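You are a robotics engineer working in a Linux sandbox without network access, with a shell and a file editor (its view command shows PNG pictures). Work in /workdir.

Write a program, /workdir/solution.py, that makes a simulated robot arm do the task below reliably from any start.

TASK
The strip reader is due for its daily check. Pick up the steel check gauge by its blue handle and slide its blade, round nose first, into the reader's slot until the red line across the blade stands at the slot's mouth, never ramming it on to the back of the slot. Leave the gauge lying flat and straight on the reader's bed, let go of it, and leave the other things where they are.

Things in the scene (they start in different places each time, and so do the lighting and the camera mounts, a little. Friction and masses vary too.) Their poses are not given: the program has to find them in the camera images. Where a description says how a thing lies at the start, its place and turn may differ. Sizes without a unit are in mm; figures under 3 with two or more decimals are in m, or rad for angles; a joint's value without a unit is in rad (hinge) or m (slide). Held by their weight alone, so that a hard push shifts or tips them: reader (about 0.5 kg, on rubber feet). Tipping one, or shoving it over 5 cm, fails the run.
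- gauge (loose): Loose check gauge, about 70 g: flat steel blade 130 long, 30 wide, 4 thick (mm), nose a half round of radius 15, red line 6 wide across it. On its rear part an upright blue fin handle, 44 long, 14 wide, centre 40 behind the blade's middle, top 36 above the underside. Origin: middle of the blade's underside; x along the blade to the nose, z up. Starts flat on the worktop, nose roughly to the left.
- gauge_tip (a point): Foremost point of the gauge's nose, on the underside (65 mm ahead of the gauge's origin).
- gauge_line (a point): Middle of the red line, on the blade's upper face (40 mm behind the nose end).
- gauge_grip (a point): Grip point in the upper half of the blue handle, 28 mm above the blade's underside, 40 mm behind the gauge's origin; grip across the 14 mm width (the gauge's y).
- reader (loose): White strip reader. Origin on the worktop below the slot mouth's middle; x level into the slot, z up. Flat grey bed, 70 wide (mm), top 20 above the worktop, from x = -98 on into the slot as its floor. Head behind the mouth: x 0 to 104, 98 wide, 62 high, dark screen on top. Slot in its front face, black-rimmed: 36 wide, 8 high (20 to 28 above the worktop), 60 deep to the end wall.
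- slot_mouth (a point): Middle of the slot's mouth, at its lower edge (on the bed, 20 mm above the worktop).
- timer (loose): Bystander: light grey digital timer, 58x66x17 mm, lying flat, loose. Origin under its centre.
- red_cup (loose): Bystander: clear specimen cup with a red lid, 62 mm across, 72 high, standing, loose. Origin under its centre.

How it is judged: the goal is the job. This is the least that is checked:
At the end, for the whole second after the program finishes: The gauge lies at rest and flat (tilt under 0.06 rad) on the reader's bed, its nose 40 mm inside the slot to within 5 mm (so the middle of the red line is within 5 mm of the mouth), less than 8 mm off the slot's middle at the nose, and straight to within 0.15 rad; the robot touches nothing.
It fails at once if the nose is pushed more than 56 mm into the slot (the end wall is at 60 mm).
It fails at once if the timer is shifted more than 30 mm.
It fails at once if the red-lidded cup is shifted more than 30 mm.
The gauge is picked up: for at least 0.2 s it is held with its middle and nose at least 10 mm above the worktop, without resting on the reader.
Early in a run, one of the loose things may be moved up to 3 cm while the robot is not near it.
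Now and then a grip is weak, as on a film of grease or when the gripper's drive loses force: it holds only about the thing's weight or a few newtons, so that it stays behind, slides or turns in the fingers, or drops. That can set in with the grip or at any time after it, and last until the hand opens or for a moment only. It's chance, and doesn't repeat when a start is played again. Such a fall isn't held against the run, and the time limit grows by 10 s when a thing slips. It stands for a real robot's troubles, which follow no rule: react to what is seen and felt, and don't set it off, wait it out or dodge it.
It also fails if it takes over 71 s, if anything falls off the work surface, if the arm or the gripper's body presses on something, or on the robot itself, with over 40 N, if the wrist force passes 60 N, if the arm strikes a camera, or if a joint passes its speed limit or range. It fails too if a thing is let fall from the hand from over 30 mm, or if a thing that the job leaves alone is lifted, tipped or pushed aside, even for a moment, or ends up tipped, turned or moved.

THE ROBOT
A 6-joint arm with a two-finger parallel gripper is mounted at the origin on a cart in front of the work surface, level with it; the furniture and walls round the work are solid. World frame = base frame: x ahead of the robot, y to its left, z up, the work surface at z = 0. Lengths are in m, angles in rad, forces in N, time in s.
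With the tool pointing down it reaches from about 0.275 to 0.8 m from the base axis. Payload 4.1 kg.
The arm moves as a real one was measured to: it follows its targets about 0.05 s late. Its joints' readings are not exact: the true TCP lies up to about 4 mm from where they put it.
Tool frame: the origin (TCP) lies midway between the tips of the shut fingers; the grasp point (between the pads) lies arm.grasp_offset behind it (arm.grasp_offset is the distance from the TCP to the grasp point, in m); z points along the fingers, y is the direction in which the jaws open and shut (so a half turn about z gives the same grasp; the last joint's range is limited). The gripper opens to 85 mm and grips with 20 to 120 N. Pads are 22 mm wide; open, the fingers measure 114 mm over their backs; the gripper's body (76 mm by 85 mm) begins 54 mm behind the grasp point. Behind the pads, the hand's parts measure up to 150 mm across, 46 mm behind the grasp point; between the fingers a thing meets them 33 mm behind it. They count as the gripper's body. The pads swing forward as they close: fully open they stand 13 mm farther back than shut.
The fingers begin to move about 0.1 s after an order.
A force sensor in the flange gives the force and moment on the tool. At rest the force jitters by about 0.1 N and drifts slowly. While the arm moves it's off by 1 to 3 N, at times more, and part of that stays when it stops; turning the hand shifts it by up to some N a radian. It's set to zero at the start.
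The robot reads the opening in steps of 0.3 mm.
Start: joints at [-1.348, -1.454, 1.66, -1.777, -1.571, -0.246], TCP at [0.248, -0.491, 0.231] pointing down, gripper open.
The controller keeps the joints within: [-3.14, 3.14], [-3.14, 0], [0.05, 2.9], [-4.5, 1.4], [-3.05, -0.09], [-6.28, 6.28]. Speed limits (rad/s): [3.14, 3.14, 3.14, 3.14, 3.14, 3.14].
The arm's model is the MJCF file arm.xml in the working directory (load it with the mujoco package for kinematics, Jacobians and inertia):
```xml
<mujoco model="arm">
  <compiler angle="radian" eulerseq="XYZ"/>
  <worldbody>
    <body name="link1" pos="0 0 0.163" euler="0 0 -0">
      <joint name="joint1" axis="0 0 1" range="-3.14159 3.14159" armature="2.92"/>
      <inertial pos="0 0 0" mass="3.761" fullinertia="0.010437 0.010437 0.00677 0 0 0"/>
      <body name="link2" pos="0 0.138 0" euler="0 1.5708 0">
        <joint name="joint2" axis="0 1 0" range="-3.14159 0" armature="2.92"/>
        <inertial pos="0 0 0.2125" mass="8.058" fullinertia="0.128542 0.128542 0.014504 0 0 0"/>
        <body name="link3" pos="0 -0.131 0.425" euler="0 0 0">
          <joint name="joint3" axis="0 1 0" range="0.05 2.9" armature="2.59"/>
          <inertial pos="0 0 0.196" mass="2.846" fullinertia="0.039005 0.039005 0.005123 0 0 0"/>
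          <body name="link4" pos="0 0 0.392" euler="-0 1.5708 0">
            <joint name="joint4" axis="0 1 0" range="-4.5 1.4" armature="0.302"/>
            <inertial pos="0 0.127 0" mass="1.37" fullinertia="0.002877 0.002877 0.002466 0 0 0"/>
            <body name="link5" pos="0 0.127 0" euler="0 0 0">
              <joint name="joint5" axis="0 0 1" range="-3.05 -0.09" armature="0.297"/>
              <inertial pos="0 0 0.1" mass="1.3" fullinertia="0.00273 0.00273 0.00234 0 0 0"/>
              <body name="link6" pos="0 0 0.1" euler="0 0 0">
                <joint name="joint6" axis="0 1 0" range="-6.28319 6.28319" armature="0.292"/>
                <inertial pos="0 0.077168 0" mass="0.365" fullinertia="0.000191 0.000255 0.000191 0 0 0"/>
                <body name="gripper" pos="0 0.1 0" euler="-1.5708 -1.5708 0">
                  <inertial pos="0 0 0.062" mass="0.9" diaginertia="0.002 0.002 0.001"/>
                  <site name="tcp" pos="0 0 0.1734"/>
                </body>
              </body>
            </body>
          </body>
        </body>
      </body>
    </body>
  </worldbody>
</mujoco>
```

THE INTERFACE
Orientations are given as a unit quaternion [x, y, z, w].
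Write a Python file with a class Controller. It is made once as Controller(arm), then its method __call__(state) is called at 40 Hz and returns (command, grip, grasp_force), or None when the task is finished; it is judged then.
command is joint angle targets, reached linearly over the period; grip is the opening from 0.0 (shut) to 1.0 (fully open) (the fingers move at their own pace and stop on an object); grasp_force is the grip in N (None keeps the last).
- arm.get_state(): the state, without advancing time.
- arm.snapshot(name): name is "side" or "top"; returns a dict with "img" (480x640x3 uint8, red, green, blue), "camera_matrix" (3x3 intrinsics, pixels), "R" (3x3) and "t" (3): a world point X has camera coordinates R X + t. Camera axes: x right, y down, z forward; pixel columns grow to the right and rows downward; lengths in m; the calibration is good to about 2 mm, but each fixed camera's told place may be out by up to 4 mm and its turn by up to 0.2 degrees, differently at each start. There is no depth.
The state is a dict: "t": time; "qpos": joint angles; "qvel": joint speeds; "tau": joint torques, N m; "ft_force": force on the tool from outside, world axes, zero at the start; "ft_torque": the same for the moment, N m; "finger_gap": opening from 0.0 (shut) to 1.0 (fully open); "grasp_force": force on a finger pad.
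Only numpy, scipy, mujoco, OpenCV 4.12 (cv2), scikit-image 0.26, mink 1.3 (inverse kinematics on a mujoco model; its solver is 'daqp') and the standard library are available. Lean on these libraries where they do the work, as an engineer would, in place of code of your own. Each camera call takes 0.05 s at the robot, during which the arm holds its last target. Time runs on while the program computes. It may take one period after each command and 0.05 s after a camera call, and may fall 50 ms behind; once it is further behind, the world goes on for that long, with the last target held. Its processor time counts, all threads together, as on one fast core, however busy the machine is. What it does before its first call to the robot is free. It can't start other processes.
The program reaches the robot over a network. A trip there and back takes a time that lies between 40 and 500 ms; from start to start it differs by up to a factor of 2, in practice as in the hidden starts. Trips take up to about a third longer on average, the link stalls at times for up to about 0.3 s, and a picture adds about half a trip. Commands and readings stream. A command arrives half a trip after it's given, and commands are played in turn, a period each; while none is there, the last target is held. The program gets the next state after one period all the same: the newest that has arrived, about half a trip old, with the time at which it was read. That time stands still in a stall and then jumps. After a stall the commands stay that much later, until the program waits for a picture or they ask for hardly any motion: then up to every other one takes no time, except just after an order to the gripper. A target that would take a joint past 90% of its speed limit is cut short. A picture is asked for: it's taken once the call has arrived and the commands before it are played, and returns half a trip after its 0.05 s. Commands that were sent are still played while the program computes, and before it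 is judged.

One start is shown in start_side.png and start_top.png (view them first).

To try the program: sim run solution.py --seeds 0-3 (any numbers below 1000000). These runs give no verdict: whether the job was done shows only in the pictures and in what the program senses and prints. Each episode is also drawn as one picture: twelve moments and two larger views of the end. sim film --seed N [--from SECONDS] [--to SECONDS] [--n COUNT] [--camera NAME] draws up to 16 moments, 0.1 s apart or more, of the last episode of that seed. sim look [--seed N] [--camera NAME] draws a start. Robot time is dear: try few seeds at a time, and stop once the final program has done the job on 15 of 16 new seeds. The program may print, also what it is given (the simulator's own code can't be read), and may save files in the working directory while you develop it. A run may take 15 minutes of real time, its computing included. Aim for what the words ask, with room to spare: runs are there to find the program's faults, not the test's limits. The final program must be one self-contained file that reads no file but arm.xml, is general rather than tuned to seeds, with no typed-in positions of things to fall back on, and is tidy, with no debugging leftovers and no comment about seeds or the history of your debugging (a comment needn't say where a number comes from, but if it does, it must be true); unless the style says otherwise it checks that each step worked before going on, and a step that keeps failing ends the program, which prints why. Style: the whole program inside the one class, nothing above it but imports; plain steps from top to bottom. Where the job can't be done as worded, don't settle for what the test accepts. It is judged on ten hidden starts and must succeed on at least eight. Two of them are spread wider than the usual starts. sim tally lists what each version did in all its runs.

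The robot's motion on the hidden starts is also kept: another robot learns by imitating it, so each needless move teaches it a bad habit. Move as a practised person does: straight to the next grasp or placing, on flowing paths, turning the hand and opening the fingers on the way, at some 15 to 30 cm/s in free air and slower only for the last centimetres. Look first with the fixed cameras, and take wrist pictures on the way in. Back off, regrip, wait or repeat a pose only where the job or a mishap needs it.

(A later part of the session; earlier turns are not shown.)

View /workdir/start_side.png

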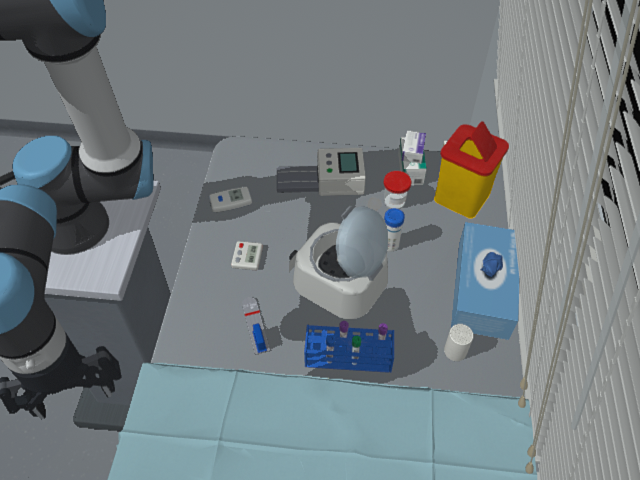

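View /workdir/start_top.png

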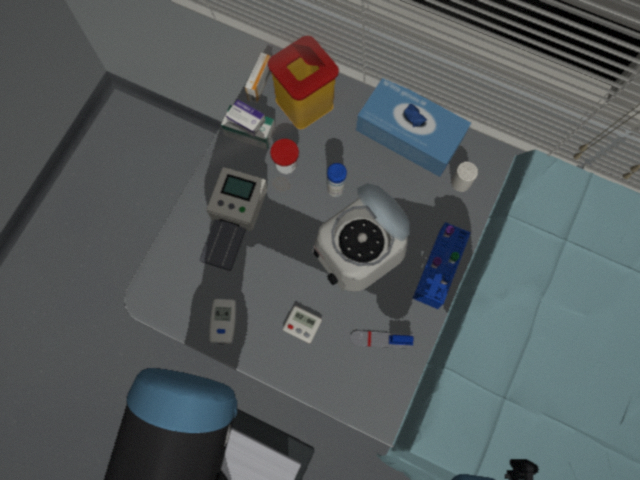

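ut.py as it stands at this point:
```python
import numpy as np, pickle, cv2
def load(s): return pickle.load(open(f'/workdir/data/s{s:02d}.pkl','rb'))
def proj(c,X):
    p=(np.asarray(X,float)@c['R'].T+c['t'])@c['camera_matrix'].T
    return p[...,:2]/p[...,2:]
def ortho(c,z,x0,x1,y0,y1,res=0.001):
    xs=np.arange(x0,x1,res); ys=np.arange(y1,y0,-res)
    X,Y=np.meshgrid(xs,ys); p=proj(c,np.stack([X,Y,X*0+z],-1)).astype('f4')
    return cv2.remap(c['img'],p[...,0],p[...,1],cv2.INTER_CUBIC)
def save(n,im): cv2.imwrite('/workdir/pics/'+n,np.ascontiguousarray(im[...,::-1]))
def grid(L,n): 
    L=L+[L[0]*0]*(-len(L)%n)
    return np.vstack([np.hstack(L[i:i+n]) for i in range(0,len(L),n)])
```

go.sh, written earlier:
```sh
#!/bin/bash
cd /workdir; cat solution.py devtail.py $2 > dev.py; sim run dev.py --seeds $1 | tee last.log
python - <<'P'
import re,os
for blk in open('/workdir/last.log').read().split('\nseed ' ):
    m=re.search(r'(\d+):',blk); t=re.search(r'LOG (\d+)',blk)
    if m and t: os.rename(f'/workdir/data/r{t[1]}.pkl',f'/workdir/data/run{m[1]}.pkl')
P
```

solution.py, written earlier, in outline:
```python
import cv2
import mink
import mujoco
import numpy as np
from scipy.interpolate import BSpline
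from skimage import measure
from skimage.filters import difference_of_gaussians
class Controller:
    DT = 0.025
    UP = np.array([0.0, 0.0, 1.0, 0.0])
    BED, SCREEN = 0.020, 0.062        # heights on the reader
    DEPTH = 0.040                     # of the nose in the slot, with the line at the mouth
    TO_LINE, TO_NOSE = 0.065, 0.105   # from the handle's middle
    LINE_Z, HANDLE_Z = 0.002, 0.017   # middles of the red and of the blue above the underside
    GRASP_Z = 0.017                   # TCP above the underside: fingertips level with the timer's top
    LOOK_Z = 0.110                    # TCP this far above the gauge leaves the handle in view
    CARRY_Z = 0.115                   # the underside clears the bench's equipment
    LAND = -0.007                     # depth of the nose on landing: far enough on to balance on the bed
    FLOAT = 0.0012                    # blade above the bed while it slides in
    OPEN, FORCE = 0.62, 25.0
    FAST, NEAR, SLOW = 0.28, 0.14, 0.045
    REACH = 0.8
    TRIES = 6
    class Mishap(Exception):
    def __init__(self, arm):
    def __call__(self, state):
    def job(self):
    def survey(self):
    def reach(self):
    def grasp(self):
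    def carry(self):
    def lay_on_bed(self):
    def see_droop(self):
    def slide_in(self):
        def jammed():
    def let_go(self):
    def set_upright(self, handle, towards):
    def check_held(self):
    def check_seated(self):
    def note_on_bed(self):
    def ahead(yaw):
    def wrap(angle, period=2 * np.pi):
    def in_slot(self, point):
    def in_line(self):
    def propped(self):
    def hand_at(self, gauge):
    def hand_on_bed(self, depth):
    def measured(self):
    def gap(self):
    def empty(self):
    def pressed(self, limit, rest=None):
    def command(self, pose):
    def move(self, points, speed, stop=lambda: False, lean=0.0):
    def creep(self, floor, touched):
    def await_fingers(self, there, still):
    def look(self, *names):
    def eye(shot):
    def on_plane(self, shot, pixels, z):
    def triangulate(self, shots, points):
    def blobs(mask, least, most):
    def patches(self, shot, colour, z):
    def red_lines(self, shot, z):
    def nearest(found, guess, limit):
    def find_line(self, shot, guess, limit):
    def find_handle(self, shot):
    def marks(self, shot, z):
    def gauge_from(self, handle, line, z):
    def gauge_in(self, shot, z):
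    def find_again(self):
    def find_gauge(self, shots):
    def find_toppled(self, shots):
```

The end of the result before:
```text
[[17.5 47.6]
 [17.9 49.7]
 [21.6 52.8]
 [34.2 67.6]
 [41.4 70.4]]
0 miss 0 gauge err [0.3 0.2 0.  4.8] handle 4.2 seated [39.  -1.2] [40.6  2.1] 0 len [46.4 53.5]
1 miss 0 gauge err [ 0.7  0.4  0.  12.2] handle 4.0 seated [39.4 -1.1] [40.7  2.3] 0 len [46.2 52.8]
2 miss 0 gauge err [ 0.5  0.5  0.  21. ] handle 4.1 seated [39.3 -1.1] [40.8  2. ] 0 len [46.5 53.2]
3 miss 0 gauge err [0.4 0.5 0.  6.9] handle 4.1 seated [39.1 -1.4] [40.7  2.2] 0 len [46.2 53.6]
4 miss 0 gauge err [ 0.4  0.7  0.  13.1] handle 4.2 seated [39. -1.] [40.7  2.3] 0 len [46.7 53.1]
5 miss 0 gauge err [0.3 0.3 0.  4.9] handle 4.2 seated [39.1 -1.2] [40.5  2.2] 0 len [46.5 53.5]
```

```bash
cd /workdir; f(){ grep -v -e printed: -e drawn | sed "s,(forces.*limit): ,,"; }; sim run solution.py --seeds 215 | f; sim run solution.py --seeds 300-307 | f
```

```text
seed 215: ran (12.62 s, 0.07 s of it while the program computed)
  peaks {'wrist_N': 16.56, 'joint_speed': 0.41}
    Nose 40.0 mm in, handle 0.6 mm off the middle.
    Done: the gauge lies in the slot with its line at the mouth.
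1 run
seed 300: ran (21.56 s, 0.22 s of it while the program computed)
  peaks {'wrist_N': 23.82, 'joint_speed': 0.43}
    4.8 s: the gauge is no longer to be seen where it was
    The gauge has turned in the fingers: pressing it flat on the bed.
    Nose 39.8 mm in, handle 1.4 mm off the middle.
    Done: the gauge lies in the slot with its line at the mouth.
seed 301: ran (12.73 s, 0.15 s of it while the program computed)
  peaks {'wrist_N': 17.88, 'joint_speed': 0.42}
    Nose 39.4 mm in, handle 0.1 mm off the middle.
    Done: the gauge lies in the slot with its line at the mouth.
seed 302: ran (12.36 s, 0.25 s of it while the program computed)
  peaks {'wrist_N': 15.38, 'joint_speed': 0.26}
    Nose 40.0 mm in, handle 0.7 mm off the middle.
    Done: the gauge lies in the slot with its line at the mouth.
seed 303: ran (12.77 s, 0.49 s of it while the program computed)
  peaks {'wrist_N': 14.19, 'joint_speed': 0.46}
    Nose 39.9 mm in, handle 1.5 mm off the middle.
    Done: the gauge lies in the slot with its line at the mouth.
seed 304: ran (12.61 s, 0.08 s of it while the program computed)
  peaks {'wrist_N': 21.5, 'joint_speed': 0.47}
    Nose 40.1 mm in, handle 1.6 mm off the middle.
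    Done: the gauge lies in the slot with its line at the mouth.
seed 305: ran (13.22 s, 0.19 s of it while the program computed)
  peaks {'wrist_N': 13.21, 'joint_speed': 0.5}
    Nose 39.7 mm in, handle 0.6 mm off the middle.
    Done: the gauge lies in the slot with its line at the mouth.
seed 306: ran (13.08 s, 0.1 s of it while the program computed)
  peaks {'wrist_N': 13.89, 'joint_speed': 0.54}
    Nose 39.3 mm in, handle 1.4 mm off the middle.
    Done: the gauge lies in the slot with its line at the mouth.
seed 307: ran (12.94 s, 0.17 s of it while the program computed)
  peaks {'wrist_N': 6.85, 'joint_speed': 0.51}
    Nose 39.3 mm in, handle -0.8 mm off the middle.
    Done: the gauge lies in the slot with its line at the mouth.
8 run
```

```bash
cd /workdir; ./go.sh 300; python - <<'E'
from ut import *
from solution import Controller
np.set_printoptions(precision=1, suppress=True, linewidth=200)
log,S=pickle.load(open('data/run300.pkl','rb')); L=[]; C=Controller(None)
P=np.r_[S[2]['pose'][:2],.017]
for c in S[:6]:
    u,v=proj(c,P).astype(int); L.append(cv2.resize(c['img'][v-50:v+50,u-50:u+50],None,fx=5,fy=5,interpolation=cv2.INTER_NEAREST))
    print(c['name'],[(k,p[0]*1000,round(p[2]*1000),round(p[3]*1000)) for k in('red','blue') for p in C.patches(c,k,.017 if k=='blue' else .002) if np.linalg.norm(p[0]-P)<.11])
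save('z.png',grid(L,3))
E
```

View /workdir/pics/z.png

```text
seed 300: ran (20.79 s, 0.15 s of it while the program computed)
  peaks {'wrist_N': 14.83, 'joint_speed': 0.43}
     0.4 survey [  542.7   100.8     0.  -2128.5] reader [557.2 203.3  20.   74.3]
    4.7 s: the gauge is no longer to be seen where it was
     8.0 survey [  566.    101.6     0.  -2118. ] reader [557.2 203.3  20.   74.1]
     15.1 line [-1.7  3.1  0. ] reader [557.2 203.3  20.   75. ]
     15.9 creep 0.65s from 40.5 37.3
     17.0 line [ 0.3 -0.6  0. ] reader [557.2 203.3  20.   74.9]
    Nose 39.5 mm in, handle 1.2 mm off the middle.
    Done: the gauge lies in the slot with its line at the mouth.
    LOG 1799218534886 gripF [27.4 27.5]
1 run
side [('red', array([508.3,  45.8,   2. ]), 7, 32), ('blue', array([542.7,  99.9,  17. ]), 28, 61)]
top [('red', array([508.9,  46.5,   2. ]), 8, 31), ('blue', array([542. , 100.6,  17. ]), 19, 54)]
side [('red', array([525.8,  49.9,   2. ]), 7, 17), ('blue', array([566.2,  99.9,  17. ]), 27, 61)]
side [('red', array([525.7,  50. ,   2. ]), 7, 17), ('blue', array([566.3,  99.7,  17. ]), 27, 62)]
side [('red', array([525.8,  50. ,   2. ]), 7, 17), ('blue', array([566.3,  99.9,  17. ]), 27, 61)]
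top [('red', array([532.6,  46.8,   2. ]), 8, 30), ('blue', array([565.5, 100.9,  17. ]), 19, 54)]
```

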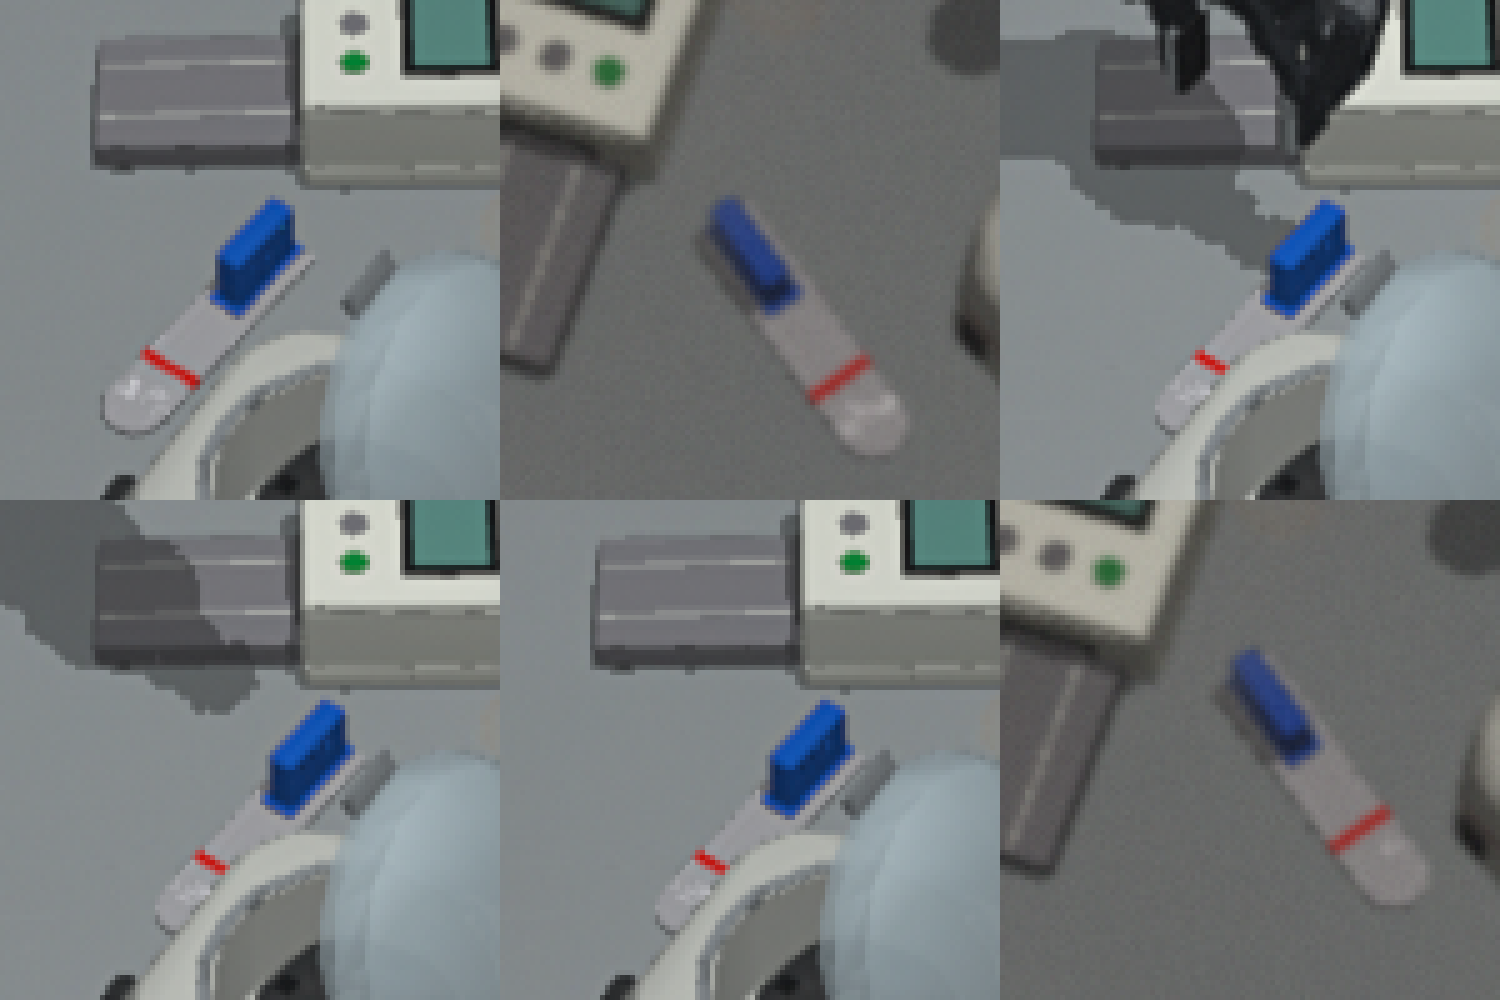

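```bash
cd /workdir; sim run solution.py --seeds 308-315 | grep -v -e printed: -e drawn | sed "s,(forces.*limit): ,,"; python - <<'E'
import cv2,glob,os,numpy as np
from ut import grid
L=[];B=[]
for s in range(300,316):
    im=cv2.imread(min(glob.glob(f'pics/film_*_{s}.png'),key=os.path.getmtime))
    p=im[675+90:675+230,600+200:600+400].astype(int); m=(p[...,0]-p[...,1]>15)&(p[...,0]-p[...,2]>25)
    n,lab,st,ce=cv2.connectedComponentsWithStats(m.astype('u1')); k=[i for i in range(1,n) if 120<st[i,4]<500 and ce[i,0]<110]; x,y=ce[k[0]]
    c=cv2.resize(cv2.getRectSubPix(im,(96,64),(float(x+825),float(y+765))),None,fx=5,fy=5,interpolation=cv2.INTER_CUBIC); cv2.putText(c,str(s),(5,25),0,.8,(0,255,255),2); L.append(c)
    a=im[20:200,80:260]; b=im[470:650,980:1160]; B.append(np.hstack([a,b,cv2.absdiff(a,b)]))
cv2.imwrite('pics/z.png',grid(L,4)); cv2.imwrite('pics/z2.png',grid(B,3))
E
sim tally | tail -25
```

View /workdir/pics/z.png

View /workdir/pics/z2.png

```text
seed 308: ran (12.01 s, 0.23 s of it while the program computed)
  peaks {'wrist_N': 17.5, 'joint_speed': 0.28}
    Nose 39.4 mm in, handle 0.8 mm off the middle.
    Done: the gauge lies in the slot with its line at the mouth.
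seed 309: ran (12.84 s, 0.12 s of it while the program computed)
  peaks {'wrist_N': 26.61, 'joint_speed': 0.38}
    Nose 39.6 mm in, handle 0.3 mm off the middle.
    Done: the gauge lies in the slot with its line at the mouth.
seed 310: ran (16.48 s, 0.41 s of it while the program computed)
  peaks {'wrist_N': 17.87, 'joint_speed': 0.29}
    5.6 s: the gauge has slipped out of the fingers
    Nose 39.6 mm in, handle 0.7 mm off the middle.
    Done: the gauge lies in the slot with its line at the mouth.
seed 311: ran (12.09 s, 0.12 s of it while the program computed)
  peaks {'wrist_N': 24.07, 'joint_speed': 0.43}
    Nose 39.9 mm in, handle 0.8 mm off the middle.
    Done: the gauge lies in the slot with its line at the mouth.
seed 312: ran (13.51 s, 0.21 s of it while the program computed)
  peaks {'wrist_N': 24.98, 'joint_speed': 0.45}
    Nose 40.2 mm in, handle 1.1 mm off the middle.
    Done: the gauge lies in the slot with its line at the mouth.
seed 313: ran (12.72 s, 0.23 s of it while the program computed)
  peaks {'wrist_N': 16.14, 'joint_speed': 0.25}
    Nose 40.2 mm in, handle 1.6 mm off the middle.
    Done: the gauge lies in the slot with its line at the mouth.
seed 314: ran (12.82 s, 0.07 s of it while the program computed)
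  peaks {'wrist_N': 19.68, 'joint_speed': 0.27}
    Nose 39.5 mm in, handle -0.5 mm off the middle.
    Done: the gauge lies in the slot with its line at the mouth.
seed 315: ran (12.26 s, 0.19 s of it while the program computed)
  peaks {'wrist_N': 13.42, 'joint_speed': 0.27}
    Nose 39.5 mm in, handle 0.4 mm off the middle.
    Done: the gauge lies in the slot with its line at the mouth.
8 run
versions 1-7: 41 runs
version 8, dev.py: 3 runs, on seeds 24-26; peak wrist force 17 N, highest fall 80 mm, largest shift of a thing to be left alone 1 mm
version 9, dev.py: 2 runs, on seeds 20,22; peak wrist force 26 N, highest fall 71 mm, largest shift of a thing to be left alone 1 mm
version 10, dev.py: 3 runs, on seeds 24-26; peak wrist force 21 N, highest fall 0 mm, largest shift of a thing to be left alone 0 mm
version 11, dev.py: 4 runs, on seeds 0-1,6-7; peak wrist force 28 N, highest fall 1 mm, largest shift of a thing to be left alone 0 mm
version 12, dev.py: 1 runs, on seeds 0; peak wrist force 24 N, highest fall 0 mm, largest shift of a thing to be left alone 0 mm
version 13, solution.py: 8 runs, on seeds 100-107; peak wrist force 24 N, highest fall 0 mm, largest shift of a thing to be left alone 0 mm
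version 14, dev.py: 1 runs, on seeds 103; peak wrist force 24 N, highest fall 0 mm, largest shift of a thing to be left alone 0 mm
version 15, dev.py: 1 runs, on seeds 103; peak wrist force 19 N, highest fall 0 mm, largest shift of a thing to be left alone 0 mm
version 16, solution.py: 16 runs, on seeds 200-215; peak wrist force 29 N, highest fall 0 mm, largest shift of a thing to be left alone 0 mm
version 17, dev.py: 2 runs, on seeds 209,215; peak wrist force 27 N, highest fall 0 mm, largest shift of a thing to be left alone 0 mm
version 18, solution.py as it stands: 17 runs, on seeds 215,300-315; peak wrist force 27 N, highest fall 0 mm, largest shift of a thing to be left alone 0 mm
version 19, dev.py: 1 runs, on seeds 300; peak wrist force 15 N, highest fall 0 mm, largest shift of a thing to be left alone 0 mm
```

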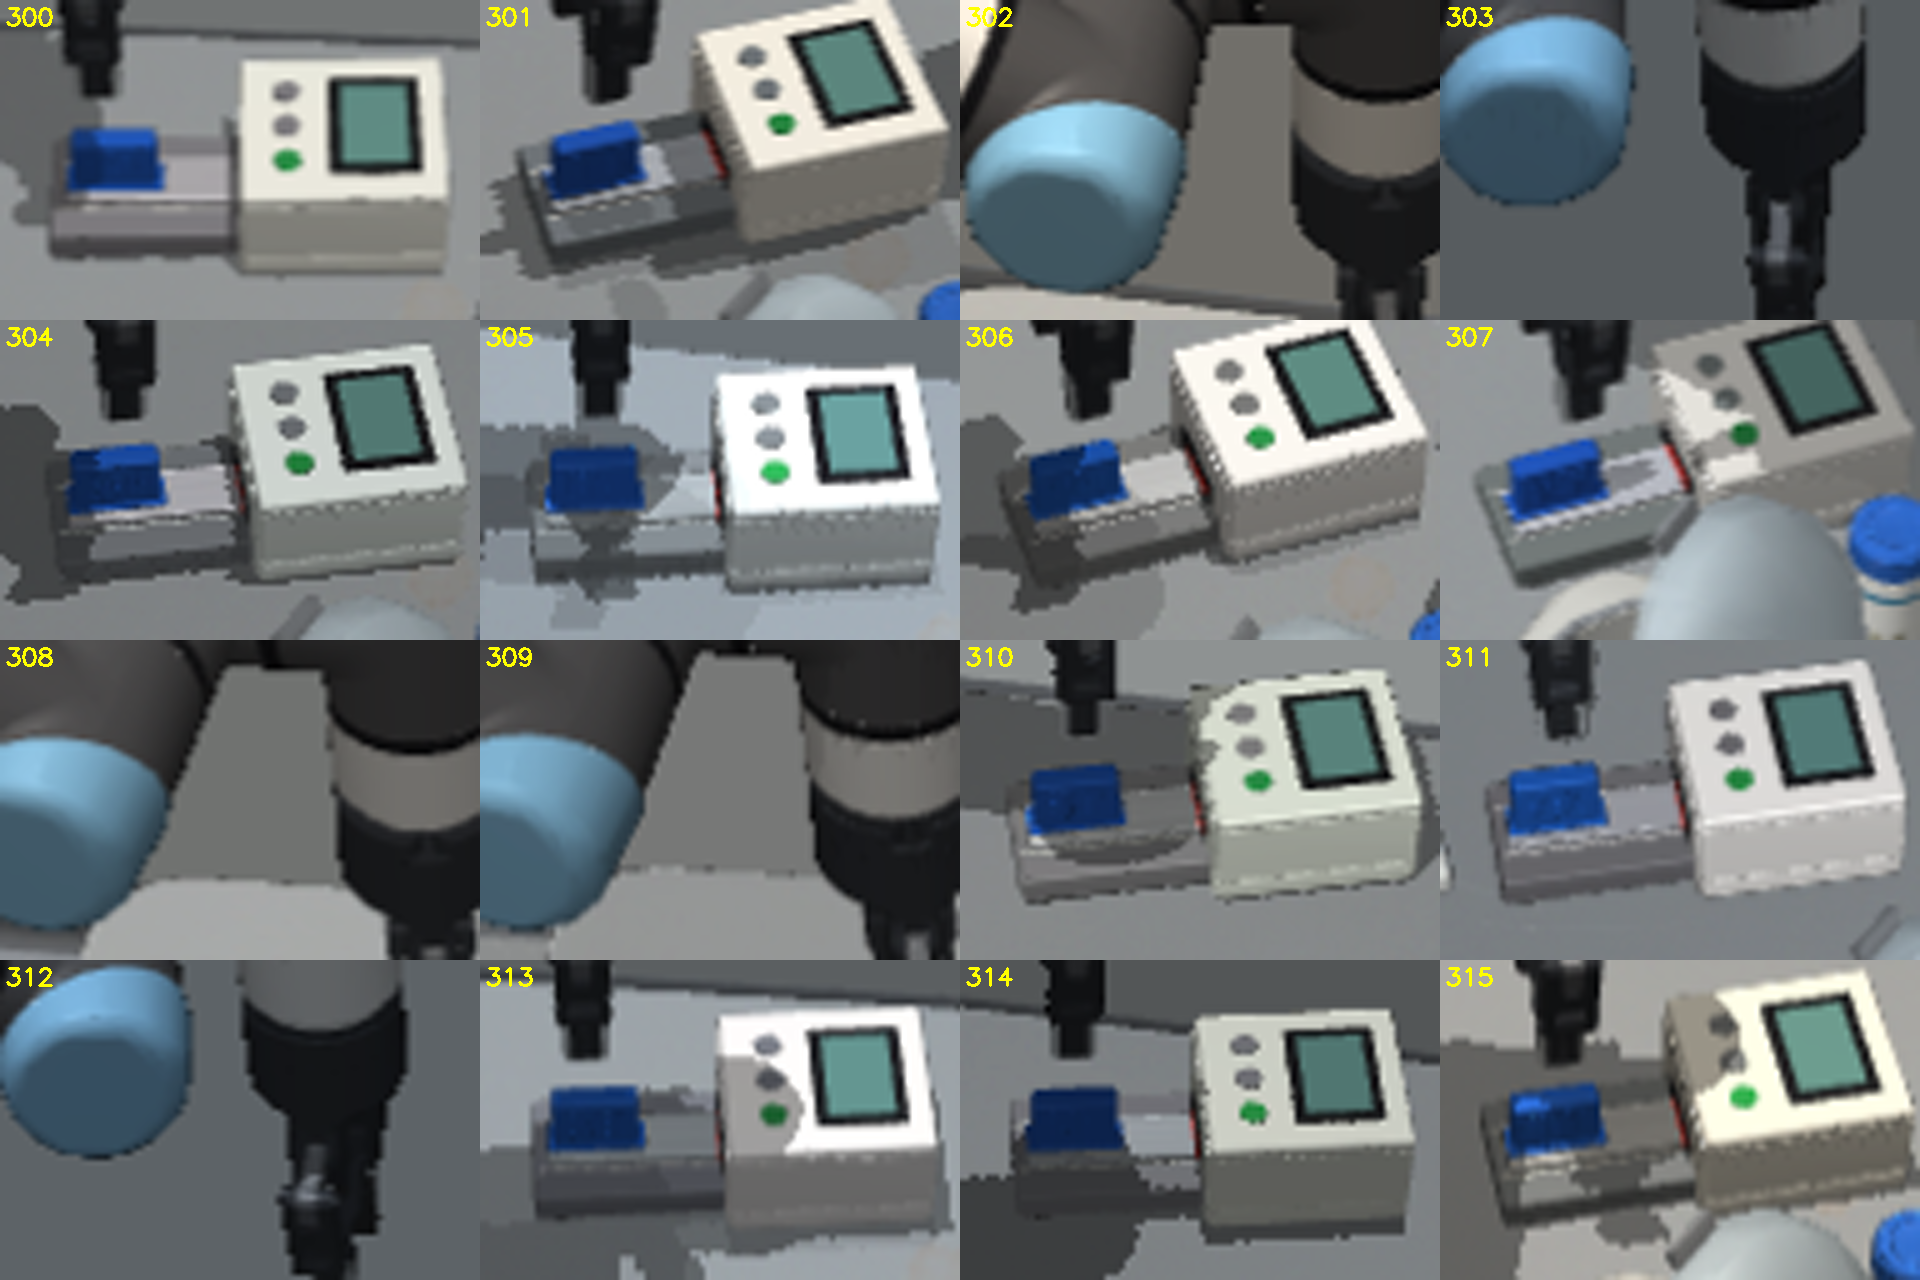

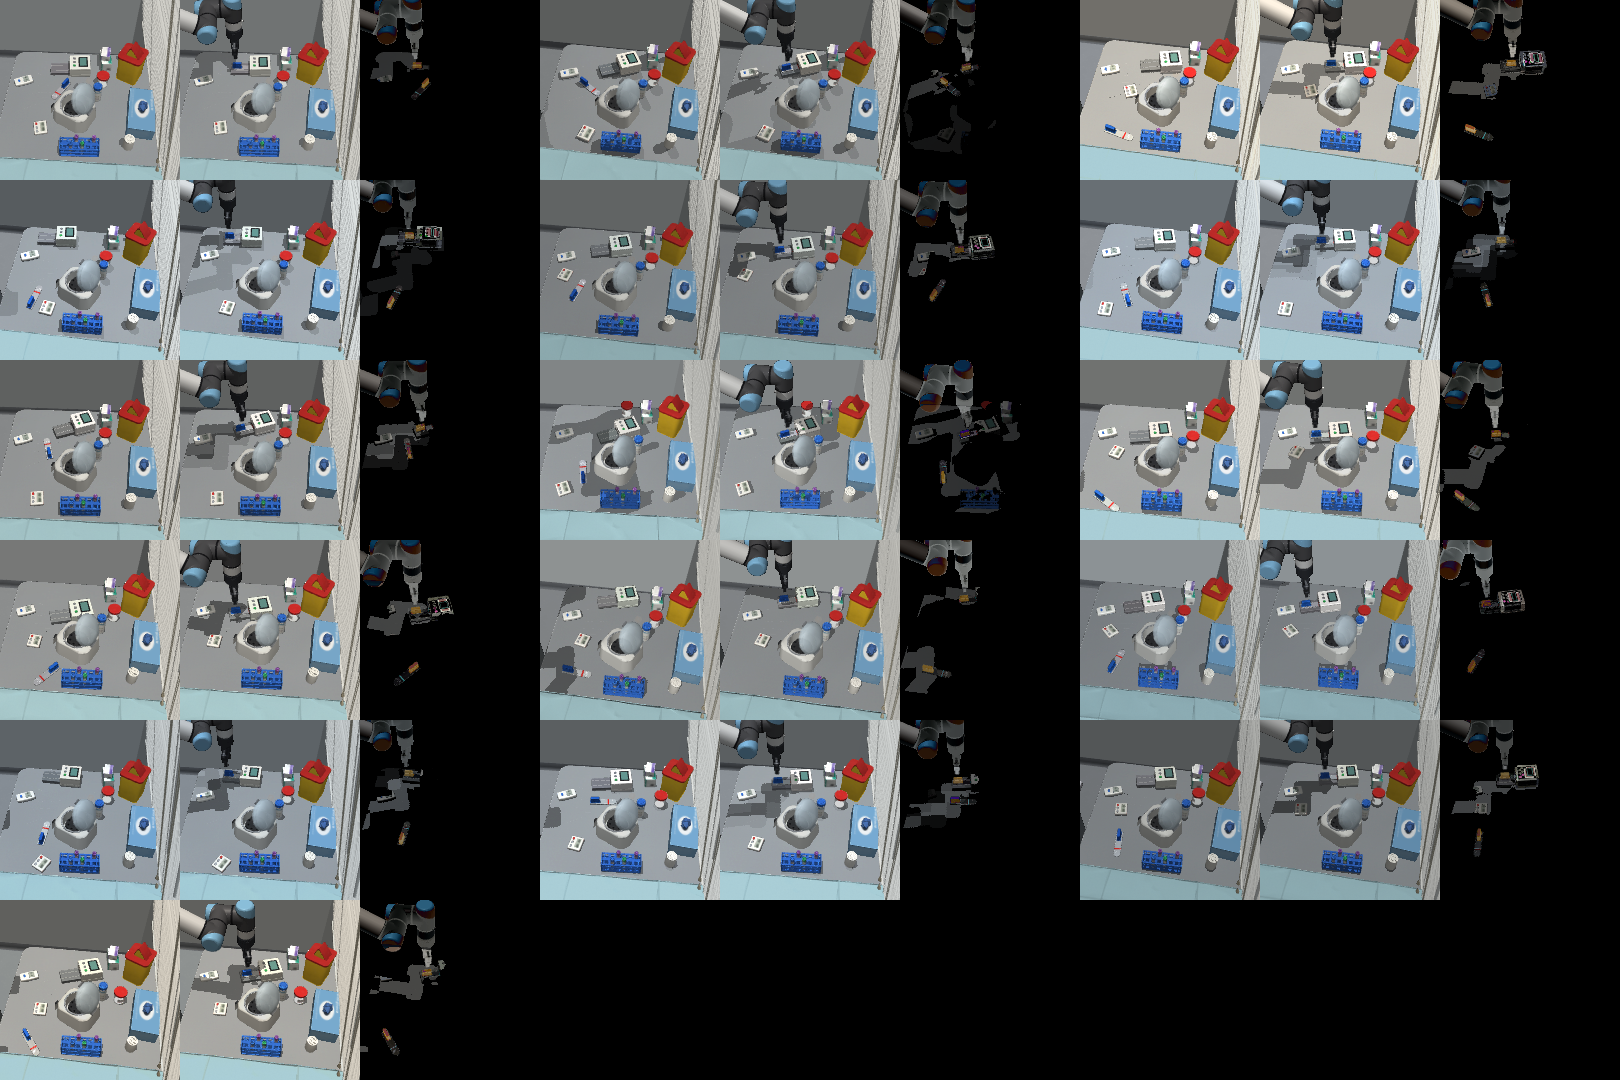

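```bash
cd /workdir; python - <<'E'
import cv2,glob
from ut import grid
L=[]
for s in (302,303,308,309,312):
    im=cv2.imread(glob.glob(f'pics/film_*_{s}.png')[0])
    c=cv2.resize(im[775:885,815:975],None,fx=4,fy=4,interpolation=cv2.INTER_CUBIC); cv2.putText(c,str(s),(5,25),0,.8,(0,255,255),2); L.append(c)
cv2.imwrite('pics/z.png',grid(L,3))
E
grep -n -i -E "seed|debug|score =|open\(" solution.py; mkdir -p dev; mv probe.py probe.log rd.py M.pkl old.py off.py rob.py t.py lg.py show.py ut.py dev.py devtail.py drop.py pivot.py faults.py go.sh last.log data dev/; ls
```

View /workdir/pics/z.png

```text
arm.xml
dev
pics
solution.py
start_side.png
start_top.png
```

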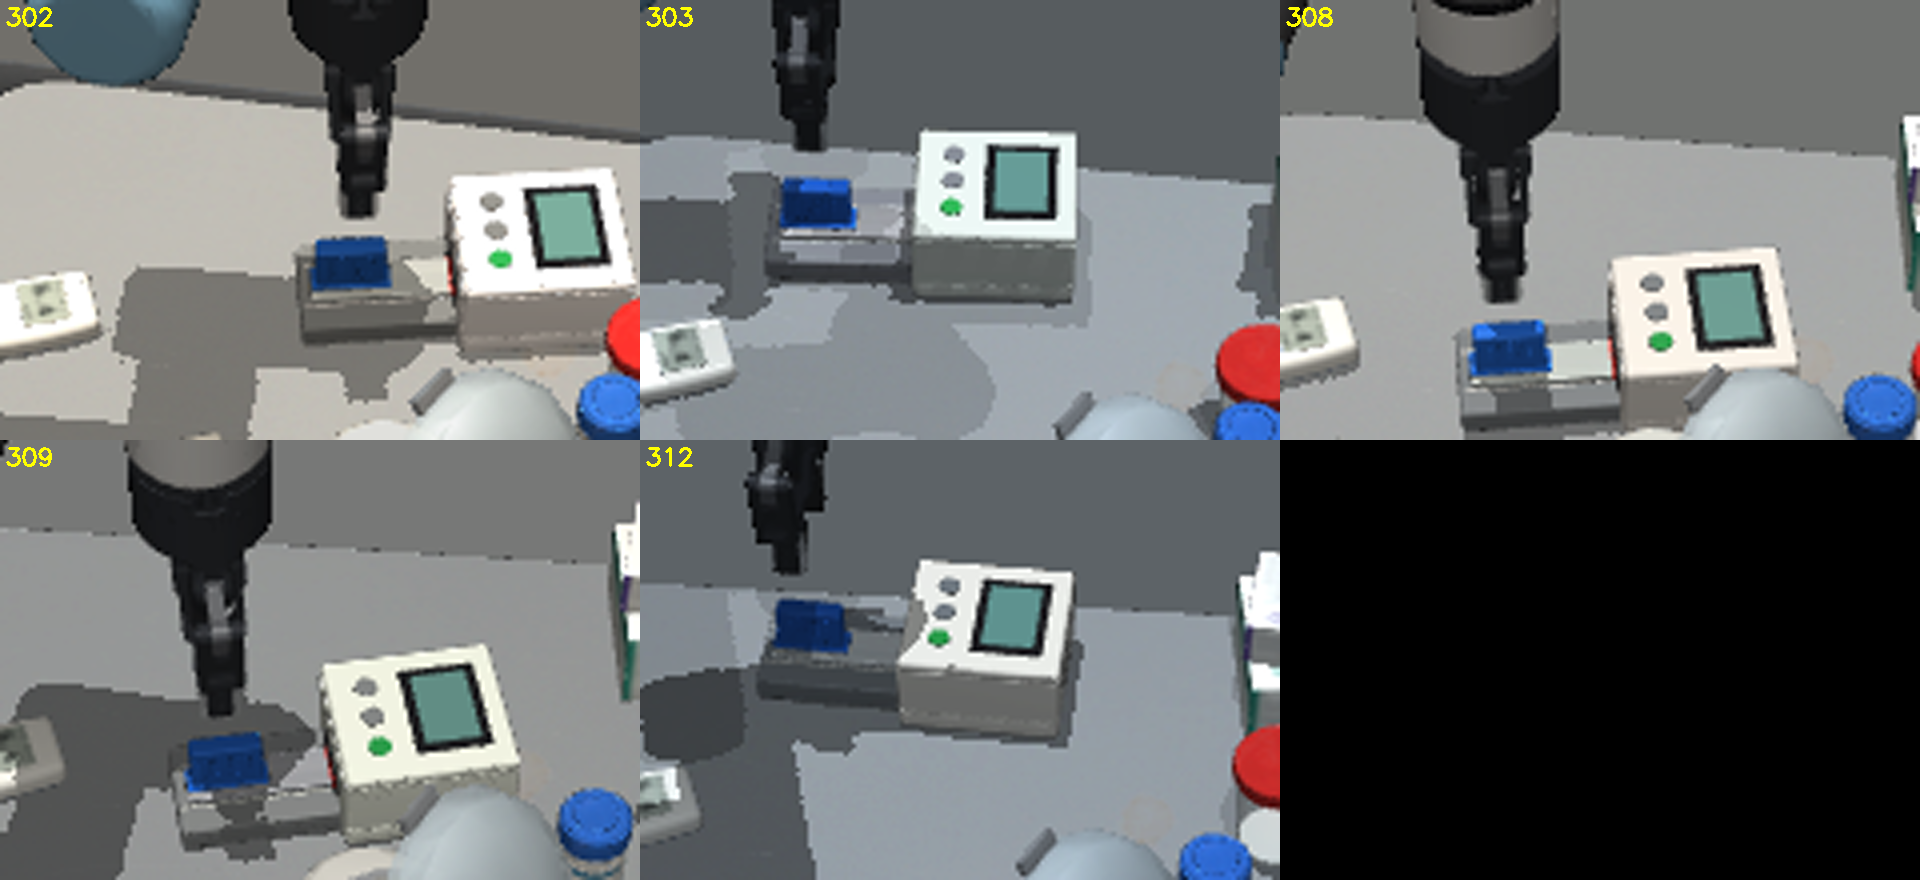

